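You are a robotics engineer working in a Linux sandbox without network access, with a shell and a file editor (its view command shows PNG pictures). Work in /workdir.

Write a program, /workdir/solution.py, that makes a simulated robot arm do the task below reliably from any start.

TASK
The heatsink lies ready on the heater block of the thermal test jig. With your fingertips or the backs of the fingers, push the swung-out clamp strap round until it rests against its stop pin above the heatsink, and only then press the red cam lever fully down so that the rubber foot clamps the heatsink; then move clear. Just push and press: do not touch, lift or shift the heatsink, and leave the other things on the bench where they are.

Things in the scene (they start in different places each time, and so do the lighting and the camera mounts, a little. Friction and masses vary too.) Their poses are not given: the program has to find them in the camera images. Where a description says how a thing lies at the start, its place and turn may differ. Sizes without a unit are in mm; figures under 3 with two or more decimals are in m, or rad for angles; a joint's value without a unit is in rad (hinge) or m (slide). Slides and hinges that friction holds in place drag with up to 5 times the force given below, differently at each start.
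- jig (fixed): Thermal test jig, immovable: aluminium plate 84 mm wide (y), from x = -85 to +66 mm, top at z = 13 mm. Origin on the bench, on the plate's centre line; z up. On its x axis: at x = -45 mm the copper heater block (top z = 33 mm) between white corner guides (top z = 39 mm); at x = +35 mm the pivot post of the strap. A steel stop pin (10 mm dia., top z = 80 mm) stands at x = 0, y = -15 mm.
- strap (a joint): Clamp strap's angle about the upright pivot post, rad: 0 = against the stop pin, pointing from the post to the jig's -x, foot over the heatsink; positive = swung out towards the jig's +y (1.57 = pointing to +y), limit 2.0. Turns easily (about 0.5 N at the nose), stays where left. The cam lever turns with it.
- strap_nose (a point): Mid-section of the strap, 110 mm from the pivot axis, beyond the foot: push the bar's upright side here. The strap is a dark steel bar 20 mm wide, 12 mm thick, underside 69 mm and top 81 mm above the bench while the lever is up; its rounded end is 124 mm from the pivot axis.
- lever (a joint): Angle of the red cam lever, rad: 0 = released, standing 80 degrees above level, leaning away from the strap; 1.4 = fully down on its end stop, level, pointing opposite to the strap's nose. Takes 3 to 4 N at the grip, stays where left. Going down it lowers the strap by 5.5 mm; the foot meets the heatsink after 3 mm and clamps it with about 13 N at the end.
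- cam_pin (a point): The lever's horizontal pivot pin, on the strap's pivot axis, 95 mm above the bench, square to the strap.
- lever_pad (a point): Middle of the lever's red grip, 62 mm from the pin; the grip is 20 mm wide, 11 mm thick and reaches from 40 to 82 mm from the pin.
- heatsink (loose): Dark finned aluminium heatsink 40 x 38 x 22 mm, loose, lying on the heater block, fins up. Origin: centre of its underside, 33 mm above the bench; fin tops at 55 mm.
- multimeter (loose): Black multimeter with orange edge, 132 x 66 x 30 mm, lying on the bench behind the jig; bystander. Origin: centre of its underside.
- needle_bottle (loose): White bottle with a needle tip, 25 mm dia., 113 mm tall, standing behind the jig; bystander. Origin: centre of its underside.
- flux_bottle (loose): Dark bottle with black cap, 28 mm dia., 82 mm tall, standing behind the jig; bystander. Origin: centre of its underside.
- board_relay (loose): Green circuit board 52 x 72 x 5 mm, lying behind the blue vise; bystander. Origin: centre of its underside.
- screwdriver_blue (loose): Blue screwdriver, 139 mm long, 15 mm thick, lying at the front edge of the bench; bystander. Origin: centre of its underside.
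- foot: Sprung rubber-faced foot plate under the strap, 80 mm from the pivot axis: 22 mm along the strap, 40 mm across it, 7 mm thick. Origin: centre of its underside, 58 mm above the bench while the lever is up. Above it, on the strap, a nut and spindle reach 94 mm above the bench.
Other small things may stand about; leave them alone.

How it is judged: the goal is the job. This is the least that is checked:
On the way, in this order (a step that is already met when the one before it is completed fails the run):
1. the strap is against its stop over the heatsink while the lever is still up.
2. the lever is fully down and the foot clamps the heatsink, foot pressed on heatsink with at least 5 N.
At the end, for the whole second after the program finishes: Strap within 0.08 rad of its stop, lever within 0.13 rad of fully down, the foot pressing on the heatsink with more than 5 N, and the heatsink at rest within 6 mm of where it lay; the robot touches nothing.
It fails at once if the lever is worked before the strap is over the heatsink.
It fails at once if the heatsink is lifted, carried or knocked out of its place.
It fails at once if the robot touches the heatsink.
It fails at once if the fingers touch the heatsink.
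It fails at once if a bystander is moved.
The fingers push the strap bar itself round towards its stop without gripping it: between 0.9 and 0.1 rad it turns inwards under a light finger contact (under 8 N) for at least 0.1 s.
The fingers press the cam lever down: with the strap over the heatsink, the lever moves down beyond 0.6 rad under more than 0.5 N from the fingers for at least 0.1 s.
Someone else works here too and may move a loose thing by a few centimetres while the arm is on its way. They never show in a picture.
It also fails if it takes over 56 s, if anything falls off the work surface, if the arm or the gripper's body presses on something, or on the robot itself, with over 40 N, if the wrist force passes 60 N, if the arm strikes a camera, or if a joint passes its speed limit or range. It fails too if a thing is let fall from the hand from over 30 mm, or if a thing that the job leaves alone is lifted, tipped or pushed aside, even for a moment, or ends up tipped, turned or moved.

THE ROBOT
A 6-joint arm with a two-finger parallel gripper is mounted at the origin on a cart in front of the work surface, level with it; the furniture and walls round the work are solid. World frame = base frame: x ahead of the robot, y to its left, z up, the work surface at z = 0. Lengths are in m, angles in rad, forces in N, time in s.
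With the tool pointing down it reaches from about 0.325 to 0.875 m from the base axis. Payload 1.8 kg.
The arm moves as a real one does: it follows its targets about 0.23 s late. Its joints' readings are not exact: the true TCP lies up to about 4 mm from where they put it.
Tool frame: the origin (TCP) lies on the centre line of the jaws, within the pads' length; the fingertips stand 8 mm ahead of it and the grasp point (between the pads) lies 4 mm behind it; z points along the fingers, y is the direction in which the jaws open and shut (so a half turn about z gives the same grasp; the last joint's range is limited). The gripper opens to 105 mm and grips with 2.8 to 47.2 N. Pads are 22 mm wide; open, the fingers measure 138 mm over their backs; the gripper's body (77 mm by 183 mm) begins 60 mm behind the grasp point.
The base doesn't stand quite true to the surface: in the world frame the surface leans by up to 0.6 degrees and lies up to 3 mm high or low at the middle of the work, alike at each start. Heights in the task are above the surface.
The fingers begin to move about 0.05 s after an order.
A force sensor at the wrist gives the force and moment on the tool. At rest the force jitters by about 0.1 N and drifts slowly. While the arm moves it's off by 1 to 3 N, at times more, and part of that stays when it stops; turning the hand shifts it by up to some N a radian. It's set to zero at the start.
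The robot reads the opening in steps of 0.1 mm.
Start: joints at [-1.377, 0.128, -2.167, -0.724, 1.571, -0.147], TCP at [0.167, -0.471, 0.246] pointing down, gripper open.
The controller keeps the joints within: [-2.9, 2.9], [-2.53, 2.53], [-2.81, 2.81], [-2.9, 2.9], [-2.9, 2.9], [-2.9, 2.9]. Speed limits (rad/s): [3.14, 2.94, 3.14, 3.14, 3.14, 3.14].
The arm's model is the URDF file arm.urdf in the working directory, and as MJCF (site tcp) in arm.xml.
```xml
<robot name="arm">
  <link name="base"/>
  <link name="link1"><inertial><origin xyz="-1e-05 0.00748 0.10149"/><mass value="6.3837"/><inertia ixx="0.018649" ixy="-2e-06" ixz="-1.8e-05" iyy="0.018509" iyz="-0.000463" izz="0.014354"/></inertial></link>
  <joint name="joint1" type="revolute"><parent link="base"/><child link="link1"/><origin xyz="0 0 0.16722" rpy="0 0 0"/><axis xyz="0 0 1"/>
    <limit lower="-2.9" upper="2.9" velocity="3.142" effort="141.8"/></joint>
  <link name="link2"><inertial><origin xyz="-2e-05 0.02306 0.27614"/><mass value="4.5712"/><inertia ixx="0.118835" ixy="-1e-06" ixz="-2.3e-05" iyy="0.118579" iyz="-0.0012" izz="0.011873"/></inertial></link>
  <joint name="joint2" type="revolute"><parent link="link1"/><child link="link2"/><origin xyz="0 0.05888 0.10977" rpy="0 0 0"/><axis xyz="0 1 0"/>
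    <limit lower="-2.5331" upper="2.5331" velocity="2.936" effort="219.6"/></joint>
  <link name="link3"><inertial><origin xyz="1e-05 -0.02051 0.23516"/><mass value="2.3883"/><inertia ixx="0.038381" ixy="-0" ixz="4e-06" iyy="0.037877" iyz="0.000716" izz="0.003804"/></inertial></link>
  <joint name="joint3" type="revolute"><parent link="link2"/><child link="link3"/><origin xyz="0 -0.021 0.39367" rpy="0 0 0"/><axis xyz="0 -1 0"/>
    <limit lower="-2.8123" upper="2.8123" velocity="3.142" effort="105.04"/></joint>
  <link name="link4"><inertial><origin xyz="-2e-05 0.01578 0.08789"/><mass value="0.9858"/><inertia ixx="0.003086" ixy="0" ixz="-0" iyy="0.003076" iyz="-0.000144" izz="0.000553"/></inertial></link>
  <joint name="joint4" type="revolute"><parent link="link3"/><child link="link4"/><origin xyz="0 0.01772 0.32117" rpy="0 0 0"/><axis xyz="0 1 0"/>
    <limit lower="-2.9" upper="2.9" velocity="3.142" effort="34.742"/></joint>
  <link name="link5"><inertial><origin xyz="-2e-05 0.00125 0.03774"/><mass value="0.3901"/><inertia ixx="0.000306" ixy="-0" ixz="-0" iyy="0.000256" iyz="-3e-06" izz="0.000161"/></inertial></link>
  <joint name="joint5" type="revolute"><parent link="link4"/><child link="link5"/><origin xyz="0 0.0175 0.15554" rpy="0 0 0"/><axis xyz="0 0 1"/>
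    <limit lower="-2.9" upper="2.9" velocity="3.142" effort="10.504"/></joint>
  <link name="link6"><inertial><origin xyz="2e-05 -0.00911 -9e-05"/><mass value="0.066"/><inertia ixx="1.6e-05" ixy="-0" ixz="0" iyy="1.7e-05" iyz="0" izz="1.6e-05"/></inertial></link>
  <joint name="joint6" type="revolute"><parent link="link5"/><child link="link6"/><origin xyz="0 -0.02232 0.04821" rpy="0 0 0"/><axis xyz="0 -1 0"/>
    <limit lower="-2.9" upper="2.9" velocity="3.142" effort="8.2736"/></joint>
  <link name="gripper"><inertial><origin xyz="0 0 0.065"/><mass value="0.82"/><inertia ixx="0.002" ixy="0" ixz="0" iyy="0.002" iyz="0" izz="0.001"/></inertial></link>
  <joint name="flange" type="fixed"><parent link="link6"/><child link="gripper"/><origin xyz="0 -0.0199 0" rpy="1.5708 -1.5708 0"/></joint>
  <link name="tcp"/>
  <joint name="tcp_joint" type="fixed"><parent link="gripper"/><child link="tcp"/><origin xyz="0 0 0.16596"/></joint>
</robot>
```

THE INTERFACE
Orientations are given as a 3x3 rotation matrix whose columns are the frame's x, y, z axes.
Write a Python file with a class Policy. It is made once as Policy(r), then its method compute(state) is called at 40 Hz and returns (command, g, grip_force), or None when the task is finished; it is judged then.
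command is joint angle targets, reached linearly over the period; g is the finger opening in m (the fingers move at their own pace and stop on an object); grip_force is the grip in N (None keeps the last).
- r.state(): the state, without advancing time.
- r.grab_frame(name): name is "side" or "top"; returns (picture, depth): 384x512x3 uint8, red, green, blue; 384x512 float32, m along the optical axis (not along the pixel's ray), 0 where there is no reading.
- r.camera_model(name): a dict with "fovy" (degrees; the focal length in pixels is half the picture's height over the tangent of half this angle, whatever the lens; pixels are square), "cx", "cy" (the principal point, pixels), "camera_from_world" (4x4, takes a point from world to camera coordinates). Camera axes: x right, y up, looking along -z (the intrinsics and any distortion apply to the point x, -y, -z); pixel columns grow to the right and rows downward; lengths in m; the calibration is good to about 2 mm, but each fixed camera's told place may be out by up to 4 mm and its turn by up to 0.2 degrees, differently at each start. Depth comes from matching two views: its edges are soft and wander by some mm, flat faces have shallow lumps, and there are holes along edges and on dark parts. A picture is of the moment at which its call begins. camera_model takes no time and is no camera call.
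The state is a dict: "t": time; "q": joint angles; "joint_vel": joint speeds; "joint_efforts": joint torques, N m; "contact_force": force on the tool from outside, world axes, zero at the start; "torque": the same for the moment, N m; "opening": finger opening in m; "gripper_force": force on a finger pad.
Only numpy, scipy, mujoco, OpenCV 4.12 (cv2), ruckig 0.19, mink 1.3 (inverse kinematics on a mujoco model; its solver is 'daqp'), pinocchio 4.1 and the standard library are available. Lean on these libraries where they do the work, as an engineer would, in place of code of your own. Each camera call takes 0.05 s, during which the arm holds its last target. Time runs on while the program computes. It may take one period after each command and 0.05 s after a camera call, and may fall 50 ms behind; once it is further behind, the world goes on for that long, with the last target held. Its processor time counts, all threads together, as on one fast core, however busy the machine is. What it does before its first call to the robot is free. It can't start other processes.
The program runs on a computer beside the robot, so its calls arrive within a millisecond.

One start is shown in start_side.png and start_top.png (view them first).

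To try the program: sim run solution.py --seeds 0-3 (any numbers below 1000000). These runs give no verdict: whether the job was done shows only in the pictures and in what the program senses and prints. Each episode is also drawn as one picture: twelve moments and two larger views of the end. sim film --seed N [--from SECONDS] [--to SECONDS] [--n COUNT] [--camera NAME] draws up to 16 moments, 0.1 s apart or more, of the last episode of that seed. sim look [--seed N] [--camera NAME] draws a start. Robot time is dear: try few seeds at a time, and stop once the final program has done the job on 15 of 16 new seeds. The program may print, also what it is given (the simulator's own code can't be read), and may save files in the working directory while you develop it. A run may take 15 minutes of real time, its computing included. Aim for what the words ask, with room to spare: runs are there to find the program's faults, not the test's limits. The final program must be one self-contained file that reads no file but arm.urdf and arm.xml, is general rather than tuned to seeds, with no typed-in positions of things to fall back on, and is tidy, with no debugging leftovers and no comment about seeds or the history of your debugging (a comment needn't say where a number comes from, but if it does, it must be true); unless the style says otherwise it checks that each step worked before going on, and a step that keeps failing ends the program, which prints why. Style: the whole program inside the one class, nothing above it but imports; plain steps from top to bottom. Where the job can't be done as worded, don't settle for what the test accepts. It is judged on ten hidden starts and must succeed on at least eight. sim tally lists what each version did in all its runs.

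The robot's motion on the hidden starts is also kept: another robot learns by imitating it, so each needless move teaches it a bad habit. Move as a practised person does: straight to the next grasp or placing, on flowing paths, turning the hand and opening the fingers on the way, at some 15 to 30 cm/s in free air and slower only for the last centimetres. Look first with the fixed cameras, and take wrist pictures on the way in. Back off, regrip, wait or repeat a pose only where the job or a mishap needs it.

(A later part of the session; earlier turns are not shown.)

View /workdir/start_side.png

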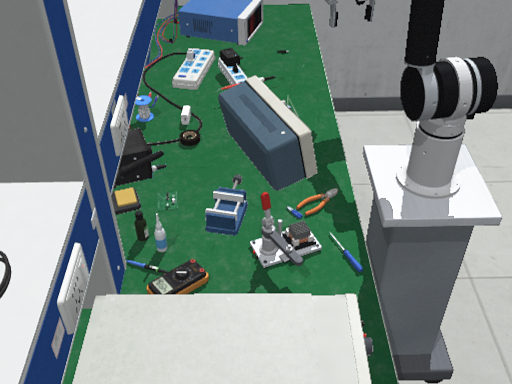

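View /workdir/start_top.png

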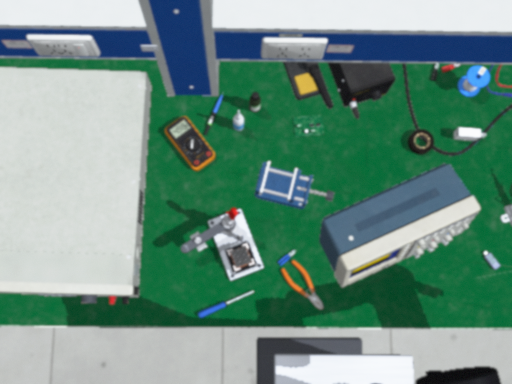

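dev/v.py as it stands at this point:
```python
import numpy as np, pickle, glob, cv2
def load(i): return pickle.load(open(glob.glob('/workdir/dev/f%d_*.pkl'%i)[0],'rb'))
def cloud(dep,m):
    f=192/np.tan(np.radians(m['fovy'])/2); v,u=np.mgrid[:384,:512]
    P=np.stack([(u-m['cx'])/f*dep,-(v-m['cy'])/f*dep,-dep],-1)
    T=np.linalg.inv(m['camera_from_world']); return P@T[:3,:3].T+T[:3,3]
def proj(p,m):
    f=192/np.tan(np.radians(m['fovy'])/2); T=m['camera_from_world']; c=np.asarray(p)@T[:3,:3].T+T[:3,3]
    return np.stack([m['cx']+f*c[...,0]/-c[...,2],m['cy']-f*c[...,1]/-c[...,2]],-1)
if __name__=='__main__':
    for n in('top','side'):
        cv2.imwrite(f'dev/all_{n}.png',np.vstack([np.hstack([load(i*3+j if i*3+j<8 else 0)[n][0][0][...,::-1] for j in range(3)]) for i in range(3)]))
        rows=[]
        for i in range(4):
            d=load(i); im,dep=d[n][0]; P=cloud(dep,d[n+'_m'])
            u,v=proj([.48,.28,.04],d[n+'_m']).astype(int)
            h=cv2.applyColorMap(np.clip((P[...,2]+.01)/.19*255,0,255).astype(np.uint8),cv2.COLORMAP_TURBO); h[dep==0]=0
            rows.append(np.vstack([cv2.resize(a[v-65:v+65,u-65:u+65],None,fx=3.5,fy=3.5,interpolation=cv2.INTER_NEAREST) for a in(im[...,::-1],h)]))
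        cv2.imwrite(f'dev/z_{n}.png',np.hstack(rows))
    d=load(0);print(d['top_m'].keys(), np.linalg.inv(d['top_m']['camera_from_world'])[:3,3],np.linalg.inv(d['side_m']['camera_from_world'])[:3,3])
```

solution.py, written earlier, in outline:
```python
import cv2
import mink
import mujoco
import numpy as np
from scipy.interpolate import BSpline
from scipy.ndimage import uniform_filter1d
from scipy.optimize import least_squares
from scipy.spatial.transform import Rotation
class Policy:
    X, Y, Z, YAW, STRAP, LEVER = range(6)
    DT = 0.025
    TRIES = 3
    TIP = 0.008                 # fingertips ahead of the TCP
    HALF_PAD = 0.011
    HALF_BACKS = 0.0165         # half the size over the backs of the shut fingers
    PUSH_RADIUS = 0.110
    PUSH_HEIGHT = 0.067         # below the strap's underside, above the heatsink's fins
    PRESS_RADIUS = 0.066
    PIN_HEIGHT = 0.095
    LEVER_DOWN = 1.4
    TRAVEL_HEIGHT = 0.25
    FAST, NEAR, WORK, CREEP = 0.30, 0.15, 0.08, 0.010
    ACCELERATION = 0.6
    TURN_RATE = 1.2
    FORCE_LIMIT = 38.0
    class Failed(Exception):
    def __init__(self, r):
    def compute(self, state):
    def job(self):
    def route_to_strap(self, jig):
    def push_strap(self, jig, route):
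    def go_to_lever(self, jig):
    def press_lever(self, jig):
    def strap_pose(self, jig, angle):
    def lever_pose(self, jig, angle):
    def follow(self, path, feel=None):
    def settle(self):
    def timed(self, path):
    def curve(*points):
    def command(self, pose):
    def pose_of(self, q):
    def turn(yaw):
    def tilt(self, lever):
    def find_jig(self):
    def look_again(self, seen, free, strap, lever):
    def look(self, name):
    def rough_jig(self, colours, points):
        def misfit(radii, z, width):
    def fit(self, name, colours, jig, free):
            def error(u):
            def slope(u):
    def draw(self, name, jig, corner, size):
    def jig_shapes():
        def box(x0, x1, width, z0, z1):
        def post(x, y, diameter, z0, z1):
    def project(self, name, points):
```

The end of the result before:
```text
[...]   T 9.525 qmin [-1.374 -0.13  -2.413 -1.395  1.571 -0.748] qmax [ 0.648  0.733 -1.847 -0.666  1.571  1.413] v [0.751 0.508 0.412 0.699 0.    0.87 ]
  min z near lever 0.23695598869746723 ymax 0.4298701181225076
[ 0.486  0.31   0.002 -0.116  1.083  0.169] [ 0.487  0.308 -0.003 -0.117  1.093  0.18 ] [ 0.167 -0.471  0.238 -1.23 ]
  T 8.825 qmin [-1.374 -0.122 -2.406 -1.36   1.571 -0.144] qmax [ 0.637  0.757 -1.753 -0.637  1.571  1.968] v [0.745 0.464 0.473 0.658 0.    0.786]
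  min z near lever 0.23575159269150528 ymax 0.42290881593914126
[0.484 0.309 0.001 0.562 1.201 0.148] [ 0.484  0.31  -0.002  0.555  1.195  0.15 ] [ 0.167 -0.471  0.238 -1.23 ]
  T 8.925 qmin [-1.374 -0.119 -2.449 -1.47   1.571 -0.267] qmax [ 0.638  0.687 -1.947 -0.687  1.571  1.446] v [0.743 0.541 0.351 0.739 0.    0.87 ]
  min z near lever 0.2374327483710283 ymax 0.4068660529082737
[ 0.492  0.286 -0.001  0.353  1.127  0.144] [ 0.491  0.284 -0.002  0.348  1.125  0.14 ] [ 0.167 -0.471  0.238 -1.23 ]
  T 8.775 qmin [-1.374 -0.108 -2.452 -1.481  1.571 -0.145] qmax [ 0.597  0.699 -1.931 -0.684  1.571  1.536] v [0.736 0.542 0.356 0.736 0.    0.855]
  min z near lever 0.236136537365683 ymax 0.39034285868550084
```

```bash
cd /workdir; cat > dev/log.py <<'E'
import sys,pickle,os,time; import numpy as np
ns={}; exec(open('/workdir/solution.py').read(),ns)
np.set_printoptions(suppress=True,precision=4,linewidth=150)
class RR:
    def __init__(s,r): s.r=r; s.fr=[]
    def state(s): return s.r.state()
    def camera_model(s,n): return s.r.camera_model(n)
    def grab_frame(s,n):
        f=s.r.grab_frame(n); s.fr.append((n,s.r.state()['t'],f)); return f
class Policy(ns['Policy']):
    def __init__(s,r):
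        super().__init__(RR(r)); s.L=[]; s.jigs=[]
    def find_jig(s):
        o=super().find_jig(); s.jigs.append([a.copy() for a in o]); return o
    def compute(s,st):
        t=time.process_time(); c=super().compute(st); s.L.append((st,s.q.copy(),s.pose.copy(),time.process_time()-t))
        if c is None:
            if os.path.exists('/workdir/dev/TOP'): s.r.grab_frame('top')
            fn='/workdir/dev/L%d_%d.log'%(time.time()%1e5,os.getpid()); print(fn)
            pickle.dump(dict(L=s.L,fr=s.r.fr,cam=s.cameras,jig=s.jigs),open(fn,'wb'))
        return c
E
touch dev/TOP; sim run dev/log.py --seeds 1-1
```

```text
seed 1: ran (15.35 s, 0.15 s of it while the program computed)
  peaks (forces smoothed over 0.04 s; joint_speed as a share of its limit): {'wrist_N': 20.2, 'joint_speed': 0.26}
  printed:
    [0.4876 0.3154 0.0034 0.3615 1.245  0.1163] [0.4889 0.3146 0.0057 0.3643 1.2523 0.1147]
    strap felt [0.3763 0.2948 0.0704 0.4219] 8.55
    seen [0.4889 0.3146 0.0057 0.3643 0.0141 0.1147] 9.95
    lever felt [0.5393 0.3349 0.105  0.3614] 12.7
    seen [0.4889 0.3146 0.0057 0.3643 0.0125 1.411 ] 13.95
    /workdir/dev/L24269_1174.log
seed 1 drawn, picture: /workdir/pics/film_9_1.png
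1 run
```

View /workdir/pics/film_9_1.png

```bash
cd /workdir; cat > dev/an.py <<'E'
import sys; sys.path.insert(0,'/workdir')
from v import *
from solution import Policy
np.set_printoptions(suppress=True,precision=1,linewidth=170,floatmode='fixed')
class R:
    def __init__(s,d): s.d=d
    def state(s): return s.d['L'][0][0]
    def camera_model(s,n): return s.d['cam'][n]
def get(fn):
    d=pickle.load(open(fn,'rb')); p=Policy(R(d)); jig=d['jig'][0][0]; Rm=p.turn(jig[3]); rows=[]
    for st,q,pose,ct in d['L']:
        a=p.pose_of(st['q']); c=p.pose_of(q)
        rows.append(np.r_[st['t'],(c[:3]-jig[:3])@Rm*1e3,(a[:3]-jig[:3])@Rm*1e3,st['contact_force']@Rm,ct*1e3])
    return d,p,np.array(rows)
if __name__=='__main__':
    d,p,A=get(sys.argv[1])
    for r in A[(A[:,0]>=float(sys.argv[2]))&(A[:,0]<=float(sys.argv[3]))][::int(sys.argv[4])]: print('%.3f'%r[0],r[1:4],r[4:7],r[7:10],r[10:])
    ims=[]
    for n,t,(im,_) in d['fr'][2:]:
        u,v=proj(d['jig'][0][0][:3]+[0,0,.12],d['cam'][n]).astype(int); ims.append(cv2.resize(im[v-90:v+90,u-90:u+90,::-1],None,fx=3.3,fy=3.3,interpolation=cv2.INTER_CUBIC))
    cv2.imwrite('dev/o.png',np.hstack(ims))
E
python dev/an.py dev/L24269_1174.log 0 20 4
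```

View /workdir/dev/o.png

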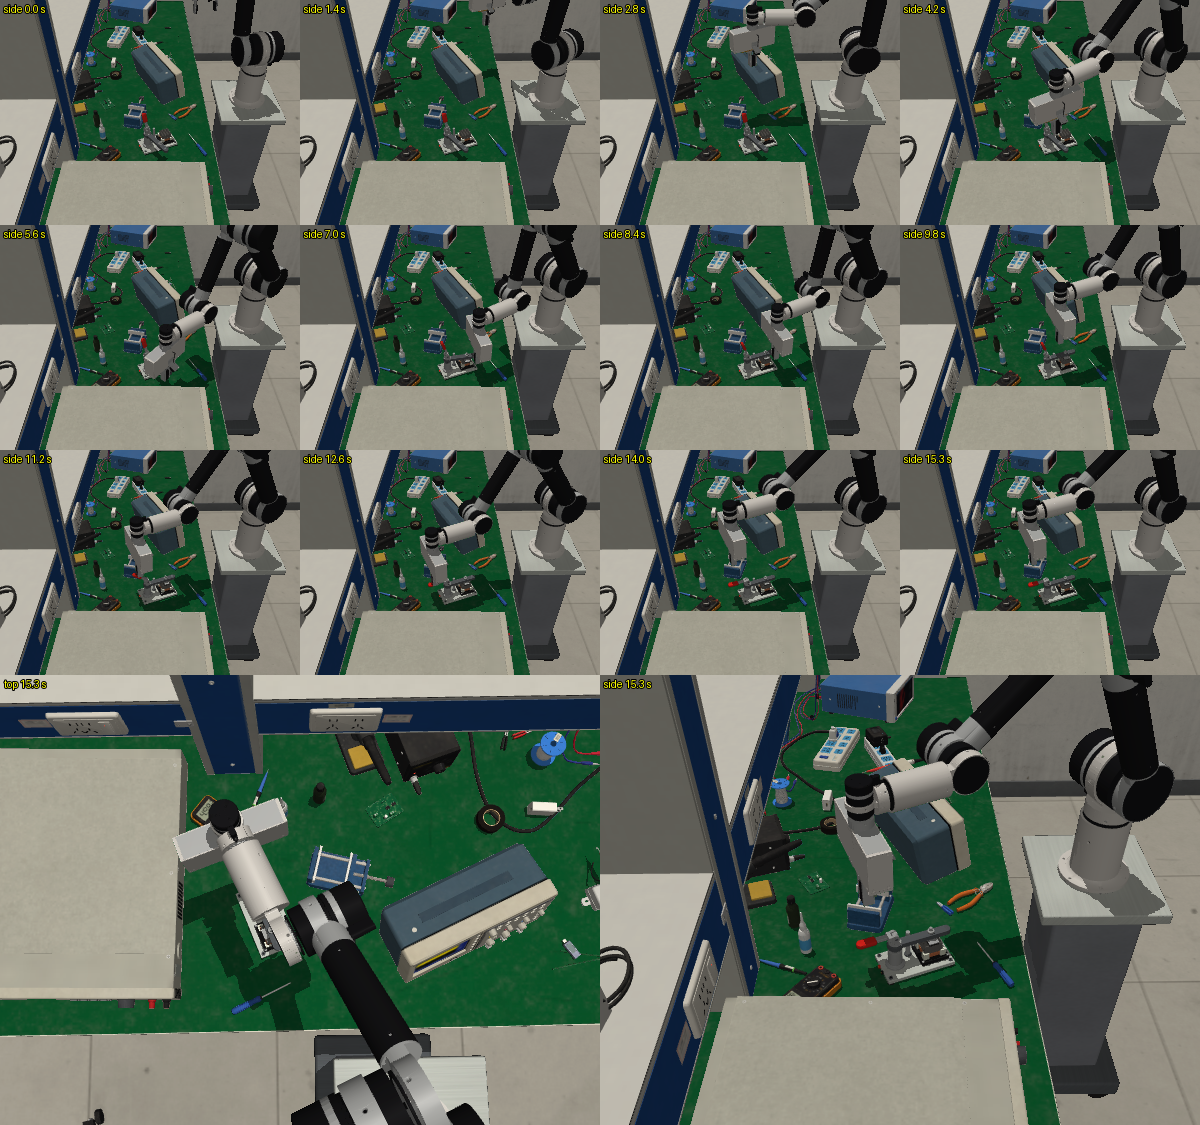

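```text
0.000 [-576.6 -621.0  234.2] [-577.9 -621.8  234.2] [0.0 0.0 0.0] [153.7]
0.350 [-571.2 -617.7  234.3] [-577.9 -621.8  234.2] [-0.0  0.1  0.1] [0.0]
0.450 [-564.7 -613.6  234.4] [-577.8 -621.8  234.7] [-0.7 -0.3  0.8] [0.0]
0.550 [-550.8 -604.8  234.6] [-574.6 -618.8  234.1] [-0.0  0.2  0.5] [0.0]
0.650 [-532.0 -592.8  234.8] [-567.1 -614.3  234.1] [-0.3 -0.1 -0.6] [0.0]
0.750 [-508.4 -577.5  235.2] [-554.8 -606.9  234.2] [-0.1  0.1 -1.4] [0.0]
0.850 [-483.4 -560.9  235.5] [-537.7 -596.6  234.7] [-0.9 -0.4 -0.3] [0.0]
0.950 [-458.6 -544.1  235.9] [-516.9 -583.6  235.3] [-0.0 -0.1 -0.1] [0.0]
1.050 [-433.9 -527.0  236.2] [-493.8 -568.9  236.0] [-1.0  0.0  0.8] [0.0]
1.150 [-409.5 -509.6  236.6] [-469.6 -553.4  237.0] [-1.2 -0.2 -1.2] [0.0]
1.250 [-385.2 -492.0  236.9] [-445.2 -537.4  238.0] [0.1 0.0 0.2] [0.4]
1.350 [-361.2 -474.0  237.3] [-420.6 -521.1  239.1] [-0.1  0.0  0.4] [0.0]
1.450 [-337.4 -455.7  237.7] [-396.0 -504.4  240.2] [ 1.5  0.2 -0.2] [0.6]
1.550 [-314.0 -437.0  238.0] [-371.9 -486.5  240.5] [0.2 0.6 0.1] [0.4]
1.650 [-290.8 -417.9  238.4] [-347.9 -468.4  240.8] [-0.1  1.5 -0.4] [0.0]
1.750 [-268.0 -398.4  238.8] [-324.2 -449.9  241.2] [-0.2  0.5 -0.5] [0.0]
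1.850 [-245.6 -378.5  239.1] [-301.0 -430.7  241.3] [0.8 0.1 1.9] [0.0]
1.950 [-223.7 -358.0  239.5] [-279.0 -409.9  241.2] [ 1.5  0.2 -0.6] [0.0]
2.050 [-202.3 -337.0  239.9] [-258.0 -388.4  240.9] [-0.1  0.5  0.1] [0.0]
2.150 [-181.4 -315.4  240.3] [-236.1 -368.1  241.6] [ 0.9  1.1 -0.3] [0.0]
2.250 [-161.3 -293.2  240.7] [-214.7 -347.5  241.8] [ 1.6 -0.0 -0.6] [0.0]
2.350 [-142.0 -270.3  241.1] [-193.9 -326.2  242.1] [0.4 0.3 0.5] [0.0]
2.450 [-123.6 -246.6  241.5] [-173.6 -304.4  242.6] [-0.2 -0.8  0.2] [0.0]
2.550 [-106.3 -222.0  241.9] [-153.9 -282.0  243.2] [ 0.3  0.4 -0.7] [0.1]
2.650 [ -90.4 -196.6  242.3] [-134.9 -258.9  244.0] [0.8 0.1 0.9] [0.0]
2.750 [ -76.2 -170.2  242.7] [-117.4 -234.8  244.3] [ 0.1 -0.3  1.2] [0.0]
2.850 [ -63.9 -142.8  243.1] [-101.0 -209.9  244.8] [ 0.7 -0.4  0.1] [0.0]
2.950 [ -54.1 -114.5  243.5] [ -86.1 -184.0  245.3] [-0.9 -0.1  0.3] [0.0]
3.050 [-46.0 -85.6 243.7] [ -73.0 -157.1  245.7] [-0.2 -1.1 -0.8] [0.0]
3.150 [-38.0 -56.7 243.4] [ -62.0 -129.4  246.1] [ 0.7 -0.1  0.6] [0.0]
3.250 [-30.0 -27.8 242.4] [ -52.5 -101.0  246.6] [ 1.1  0.6 -0.9] [0.0]
3.350 [-22.0   1.0 240.4] [-43.8 -72.4 246.8] [-1.0 -0.4 -0.4] [0.5]
3.450 [-14.0  29.8 237.1] [-35.4 -43.7 246.3] [0.3 0.3 0.8] [0.0]
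3.550 [ -6.1  58.2 231.9] [-27.2 -15.0 245.0] [ 0.1  0.6 -0.6] [0.0]
3.650 [  0.7  82.5 224.3] [-19.1  13.6 242.5] [ 0.4  0.2 -1.2] [0.0]
3.750 [  5.5  99.8 214.9] [-11.4  41.5 238.1] [1.9 0.0 0.2] [0.0]
3.850 [  8.2 109.5 204.3] [ -5.9  66.2 230.4] [ 1.1  0.8 -0.4] [0.0]
3.950 [  9.1 112.8 192.7] [ -2.1  85.6 220.5] [-0.8  0.8 -1.7] [0.0]
4.050 [  9.1 112.8 177.3] [  1.3  99.0 210.6] [0.8 1.2 0.3] [0.0]
4.150 [  9.1 112.8 155.8] [  4.2 106.6 199.7] [0.4 0.1 0.7] [0.4]
4.250 [  9.1 112.8 133.3] [  9.0 110.9 188.4] [ 0.3 -0.2  0.3] [0.0]
4.350 [  9.1 112.8 116.8] [ 11.8 113.1 172.2] [ 0.8 -0.1  1.0] [0.0]
4.450 [  9.1 112.8 106.3] [ 11.7 113.6 151.7] [0.1 0.2 0.4] [0.0]
4.550 [  9.0 112.8  98.3] [ 11.3 113.8 133.4] [ 1.4 -0.0  0.3] [0.4]
4.650 [  8.5 112.8  90.3] [ 11.1 113.8 119.9] [ 0.7 -0.6  0.0] [0.2]
4.750 [  7.5 112.8  82.4] [ 11.1 113.8 109.6] [0.8 0.2 0.6] [0.0]
4.850 [  5.5 112.9  74.7] [ 10.2 113.6  99.3] [0.8 0.1 0.4] [0.0]
4.950 [  1.4 113.0  68.2] [  8.7 113.2  89.0] [-0.2 -0.2 -0.2] [0.0]
5.050 [ -4.7 113.0  67.0] [  6.4 112.7  79.7] [-0.1  0.3 -0.1] [0.0]
5.150 [-12.7 112.4  67.0] [  2.1 112.9  72.4] [0.6 0.0 0.1] [0.8]
5.250 [-20.6 111.2  67.0] [ -3.4 113.0  68.7] [ 0.8  0.8 -0.6] [0.0]
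5.350 [-28.4 109.5  67.0] [-10.7 112.4  64.9] [ 1.1 -0.2  0.6] [0.0]
5.450 [-36.1 107.2  67.0] [-18.4 111.4  62.0] [2.3 0.8 0.9] [0.0]
5.550 [-43.6 104.4  67.0] [-26.0 109.9  61.5] [2.8 0.1 1.0] [0.0]
5.650 [-50.9 101.1  67.0] [-33.7 107.8  61.5] [ 3.1  0.2 -1.5] [0.0]
5.750 [-57.9  97.2  67.0] [-41.3 105.6  61.6] [ 3.2  1.4 -0.8] [0.0]
5.850 [-64.6  92.9  67.0] [-48.9 103.4  61.7] [ 2.6  0.6 -0.4] [0.0]
5.950 [-71.0  88.1  67.0] [-56.6 101.2  61.9] [ 2.0  1.2 -0.6] [0.0]
6.050 [-77.0  82.9  67.0] [-64.2  99.0  62.0] [2.8 0.3 0.6] [0.0]
6.150 [-82.7  77.2  67.0] [-71.2  95.5  62.1] [ 2.9  1.6 -0.4] [0.0]
6.250 [-88.0  71.2  67.0] [-77.6  90.6  62.0] [ 2.4  2.7 -0.1] [0.4]
6.350 [-92.8  64.8  67.0] [-83.6  85.3  62.0] [ 0.6  3.0 -1.1] [0.0]
6.450 [-97.1  58.1  67.0] [-89.2  79.5  61.9] [ 1.1  3.0 -1.0] [0.0]
6.550 [-101.0   51.1   67.0] [-94.2  73.3  62.0] [ 0.8  4.2 -0.0] [0.0]
6.650 [-104.3   43.8   67.0] [-98.7  66.7  62.0] [ 0.2  3.0 -0.4] [0.0]
6.750 [-107.0   36.8   67.0] [-102.7   59.9   62.1] [ 0.6  3.3 -0.1] [0.0]
6.850 [-107.9   33.9   67.0] [-106.3   52.8   62.2] [ 0.2  3.9 -0.9] [0.0]
6.950 [-108.2   33.0   67.0] [-109.0   46.6   62.2] [-0.7  3.8 -0.2] [0.0]
7.050 [-108.5   32.0   67.0] [-110.7   42.4   62.2] [ 0.4  3.0 -1.0] [0.0]
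7.150 [-108.8   31.1   67.0] [-111.5   39.7   62.3] [ 0.1  4.1 -0.8] [0.0]
7.250 [-109.1   30.1   67.0] [-111.0   36.8   63.5] [-0.0  3.3 -1.1] [0.0]
7.350 [-109.3   29.1   67.0] [-110.1   34.0   65.2] [-0.3  3.1 -0.7] [0.0]
7.450 [-109.6   28.2   67.0] [-109.6   31.8   66.2] [ 0.3  3.3 -0.6] [0.0]
7.550 [-109.8   27.2   67.0] [-109.5   30.2   66.6] [-0.2  3.2 -0.8] [0.9]
7.650 [-110.1   26.2   67.0] [-109.6   28.9   66.8] [-0.1  3.0 -0.6] [0.4]
7.750 [-110.3   25.3   67.0] [-109.8   27.8   66.8] [-0.1  2.9 -0.2] [0.0]
7.850 [-110.5   24.3   67.0] [-110.0   26.7   66.9] [-0.1  3.7 -0.7] [0.0]
7.950 [-110.7   23.3   67.0] [-110.2   25.8   66.9] [ 0.4  3.1 -0.6] [0.0]
8.050 [-110.9   22.3   67.0] [-110.4   24.8   67.0] [-0.0  3.6 -0.8] [0.0]
8.150 [-111.1   21.3   67.0] [-110.6   23.8   67.0] [ 0.1  3.2 -0.5] [0.0]
8.250 [-111.3   20.4   67.0] [-110.8   22.8   67.0] [-0.3  3.6 -0.7] [0.7]
8.350 [-111.5   19.4   67.0] [-111.0   21.8   67.0] [-0.4  3.3 -0.6] [0.3]
8.450 [-111.6   18.4   67.0] [-111.2   20.9   67.0] [ 0.0  3.4 -0.8] [0.0]
8.550 [-111.4   20.3   67.1] [-111.4   20.1   67.0] [-0.3  8.0 -0.8] [0.0]
8.650 [-111.4   23.3   70.4] [-111.5   20.0   67.1] [ 0.8 10.3 -2.4] [0.0]
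8.750 [-111.4   26.4   80.3] [-111.4   20.0   67.6] [ 0.2  9.9 -7.4] [0.0]
8.850 [-111.4   27.9   95.1] [-111.5   20.0   70.1] [ 2.8  9.0 -6.6] [0.2]
8.950 [-111.3   28.0  110.1] [-113.2   20.0   76.0] [ 1.1  4.7 -3.0] [0.4]
9.050 [-108.1   26.7  124.6] [-113.5   20.8   87.4] [ 1.6  1.6 -0.7] [0.1]
9.150 [-100.3   23.5  136.9] [-111.9   21.4  101.6] [1.0 1.8 0.5] [0.0]
9.250 [-89.0  18.7 145.3] [-108.9   21.9  115.9] [1.3 1.9 0.4] [0.0]
9.350 [-76.0  13.3 150.4] [-103.2   22.4  128.7] [0.2 1.9 0.3] [0.0]
9.450 [-62.3   8.3 154.0] [-94.3  19.9 138.7] [0.6 2.7 0.1] [0.0]
9.550 [-48.1   4.2 156.8] [-83.1  15.6 145.4] [1.3 2.4 0.5] [0.0]
9.650 [-33.6   1.4 158.8] [-70.3  11.0 152.1] [ 0.8  1.2 -0.0] [0.0]
9.750 [-21.3   0.2 159.7] [-56.0   6.9 158.6] [0.8 1.9 1.0] [0.0]
9.850 [-15.0   0.0 159.9] [-42.2   3.7 161.5] [1.0 1.5 0.6] [0.0]
9.950 [-13.9   0.0 159.9] [-30.7   1.6 162.4] [ 1.2  1.7 -0.3] [32.8]
10.100 [ -9.9   0.0 159.9] [-20.2   0.4 161.7] [ 1.6  1.6 -0.0] [0.0]
10.200 [ -4.9   0.0 159.9] [-16.1   0.2 161.0] [1.2 1.8 0.4] [0.0]
10.300 [  0.1   0.0 159.9] [-11.8   0.3 160.8] [1.4 1.2 0.1] [0.0]
10.400 [  5.5   0.0 159.1] [ -7.1   0.1 160.5] [ 1.2  1.8 -0.1] [0.0]
10.500 [ 11.2   0.0 157.4] [ -2.1   0.1 160.1] [ 1.3  1.7 -0.0] [0.0]
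10.600 [ 16.7   0.0 155.1] [  3.1   0.0 159.4] [-0.5  1.5  0.9] [0.0]
10.700 [ 22.1   0.0 152.4] [  8.6   0.1 158.0] [-1.0  2.1  2.0] [0.0]
10.800 [ 27.1   0.0 149.1] [ 14.2   0.1 156.1] [-0.7  3.1  2.0] [0.2]
10.900 [ 31.9   0.0 145.5] [ 19.7   0.2 153.6] [-0.1  3.2  2.9] [0.0]
11.000 [ 36.3   0.0 141.4] [ 24.8   0.2 150.6] [0.1 2.6 3.1] [0.0]
11.100 [ 40.3   0.0 136.9] [ 29.4   0.0 146.9] [0.4 2.6 3.4] [0.0]
11.200 [ 43.8   0.0 132.1] [ 33.2  -0.2 142.3] [0.9 2.4 3.7] [0.0]
11.300 [ 47.0  -0.0 127.0] [ 36.9  -0.2 137.6] [0.6 2.8 2.9] [0.0]
11.400 [ 49.6  -0.0 121.6] [ 40.9  -0.1 133.2] [0.4 2.2 2.4] [0.0]
11.500 [ 51.8  -0.0 116.0] [ 44.4  -0.1 128.3] [-0.4  2.4  2.3] [0.0]
11.600 [ 53.4  -0.0 110.5] [ 47.4   0.0 123.2] [-1.1  3.1  2.2] [0.0]
11.700 [ 53.8   0.0 108.6] [ 49.8   0.1 117.9] [-1.3  3.0  1.7] [0.0]
11.800 [ 54.0  -0.0 107.6] [ 51.6   0.1 113.0] [-0.7  3.4  2.3] [0.0]
11.900 [ 54.2  -0.0 106.6] [ 52.6   0.1 109.9] [-1.1  3.4  2.6] [0.0]
12.000 [ 54.4  -0.0 105.6] [ 53.3   0.0 108.4] [-1.3  2.1  2.0] [0.6]
12.100 [ 54.5  -0.0 104.6] [ 53.9  -0.1 107.5] [-1.2  2.4  2.1] [0.0]
12.200 [ 54.7  -0.0 103.7] [ 54.3  -0.1 106.5] [-1.5  2.5  2.4] [0.7]
12.300 [ 54.8  -0.0 102.7] [ 54.4  -0.1 105.4] [-1.4  2.5  2.7] [0.0]
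12.400 [ 54.9  -0.0 101.7] [ 54.6  -0.1 104.3] [-1.6  2.1  2.7] [0.2]
12.500 [ 55.0  -0.0 100.7] [ 54.8  -0.1 103.3] [-1.6  2.6  2.9] [0.0]
12.600 [55.1 -0.0 99.7] [ 54.9  -0.0 102.3] [-1.5  2.7  3.1] [0.0]
12.700 [ 55.2  -0.0 102.1] [ 55.2  -0.0 101.7] [-8.2  2.5 11.5] [0.0]
12.800 [ 55.2  -0.0 106.4] [ 55.4   0.0 101.4] [-12.2   2.3  15.8] [0.3]
12.900 [ 55.2  -0.0 116.9] [ 55.4   0.0 101.4] [-12.2   2.4  15.7] [0.0]
13.000 [ 55.2  -0.0 131.7] [ 55.5  -0.0 102.2] [0.6 1.6 0.3] [0.0]
13.100 [ 55.2  -0.0 146.7] [ 54.5  -0.1 107.8] [ 0.9  2.4 -0.9] [0.0]
13.200 [ 55.2  -0.0 161.7] [ 55.3  -0.0 122.2] [1.0 2.0 0.6] [0.0]
13.300 [ 55.2  -0.0 176.7] [ 56.4   0.0 138.3] [1.8 2.3 0.3] [0.0]
13.400 [ 55.2  -0.0 191.7] [ 56.5   0.1 153.1] [ 0.9  1.5 -0.2] [0.0]
13.500 [ 55.2  -0.0 204.1] [ 56.6   0.1 167.6] [ 0.6  2.1 -0.1] [0.8]
13.600 [ 55.2  -0.0 210.6] [ 56.7   0.1 182.3] [ 0.7  1.3 -0.1] [0.3]
13.700 [ 55.2  -0.0 211.7] [ 57.0   0.1 195.3] [ 0.9  1.6 -0.5] [0.5]
13.800 [ 55.2  -0.0 211.7] [ 56.6   0.1 203.9] [1.2 1.2 0.1] [0.4]
13.900 [ 55.2  -0.0 211.7] [ 56.0   0.0 208.0] [1.1 1.9 0.1] [0.3]
```

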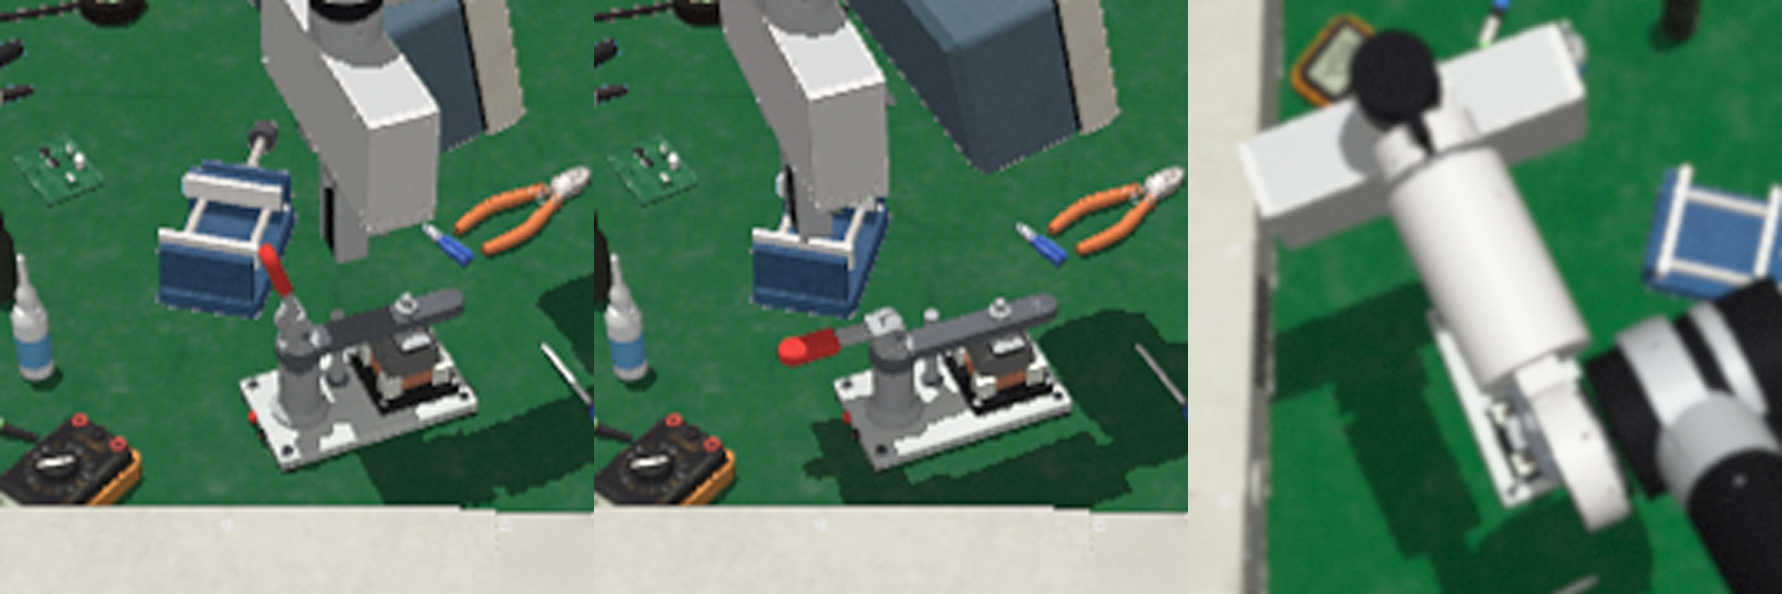

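```bash
cd /workdir; cat > dev/j.py <<'E'
import pickle,sys,numpy as np,cv2
np.set_printoptions(suppress=True,precision=4,linewidth=170)
d=pickle.load(open(sys.argv[1],'rb'));L=d['L'][1:]
t=np.array([l[0]['t'] for l in L]);q=np.array([l[0]['q'] for l in L]);c=np.array([l[1] for l in L]);v=np.array([l[0]['joint_vel'] for l in L])
im=np.full((1200,1600,3),255,np.uint8)
for j in range(6):
    best=min((np.std(np.interp(t-g,t+.025,c[:,j])-q[:,j]),g) for g in np.arange(.1,.4,.005)); print(j,best)
    e=np.interp(t-.23,t+.025,c[:,j])-q[:,j]
    for y,col in((e*6000,(0,0,255)),(v[:,j]*150,(255,0,0)),(np.gradient(c[:,j],t)*150,(0,160,0)),(0*t,(0,0,0))):
        cv2.polylines(im,[np.c_[t*110,100+200*j-y].astype(np.int32)],False,col)
cv2.imwrite('dev/o.png',im)
E
python dev/j.py dev/L24269_1174.log
```

View /workdir/dev/o.png

```text
0 (np.float64(0.004803699189600395), np.float64(0.23000000000000012))
1 (np.float64(0.006132917624293436), np.float64(0.2500000000000001))
2 (np.float64(0.00508253797200895), np.float64(0.24500000000000013))
3 (np.float64(0.005970444953738141), np.float64(0.24000000000000013))
4 (np.float64(0.00030892960420431917), np.float64(0.40000000000000024))
5 (np.float64(0.005046513261318889), np.float64(0.22500000000000012))
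```

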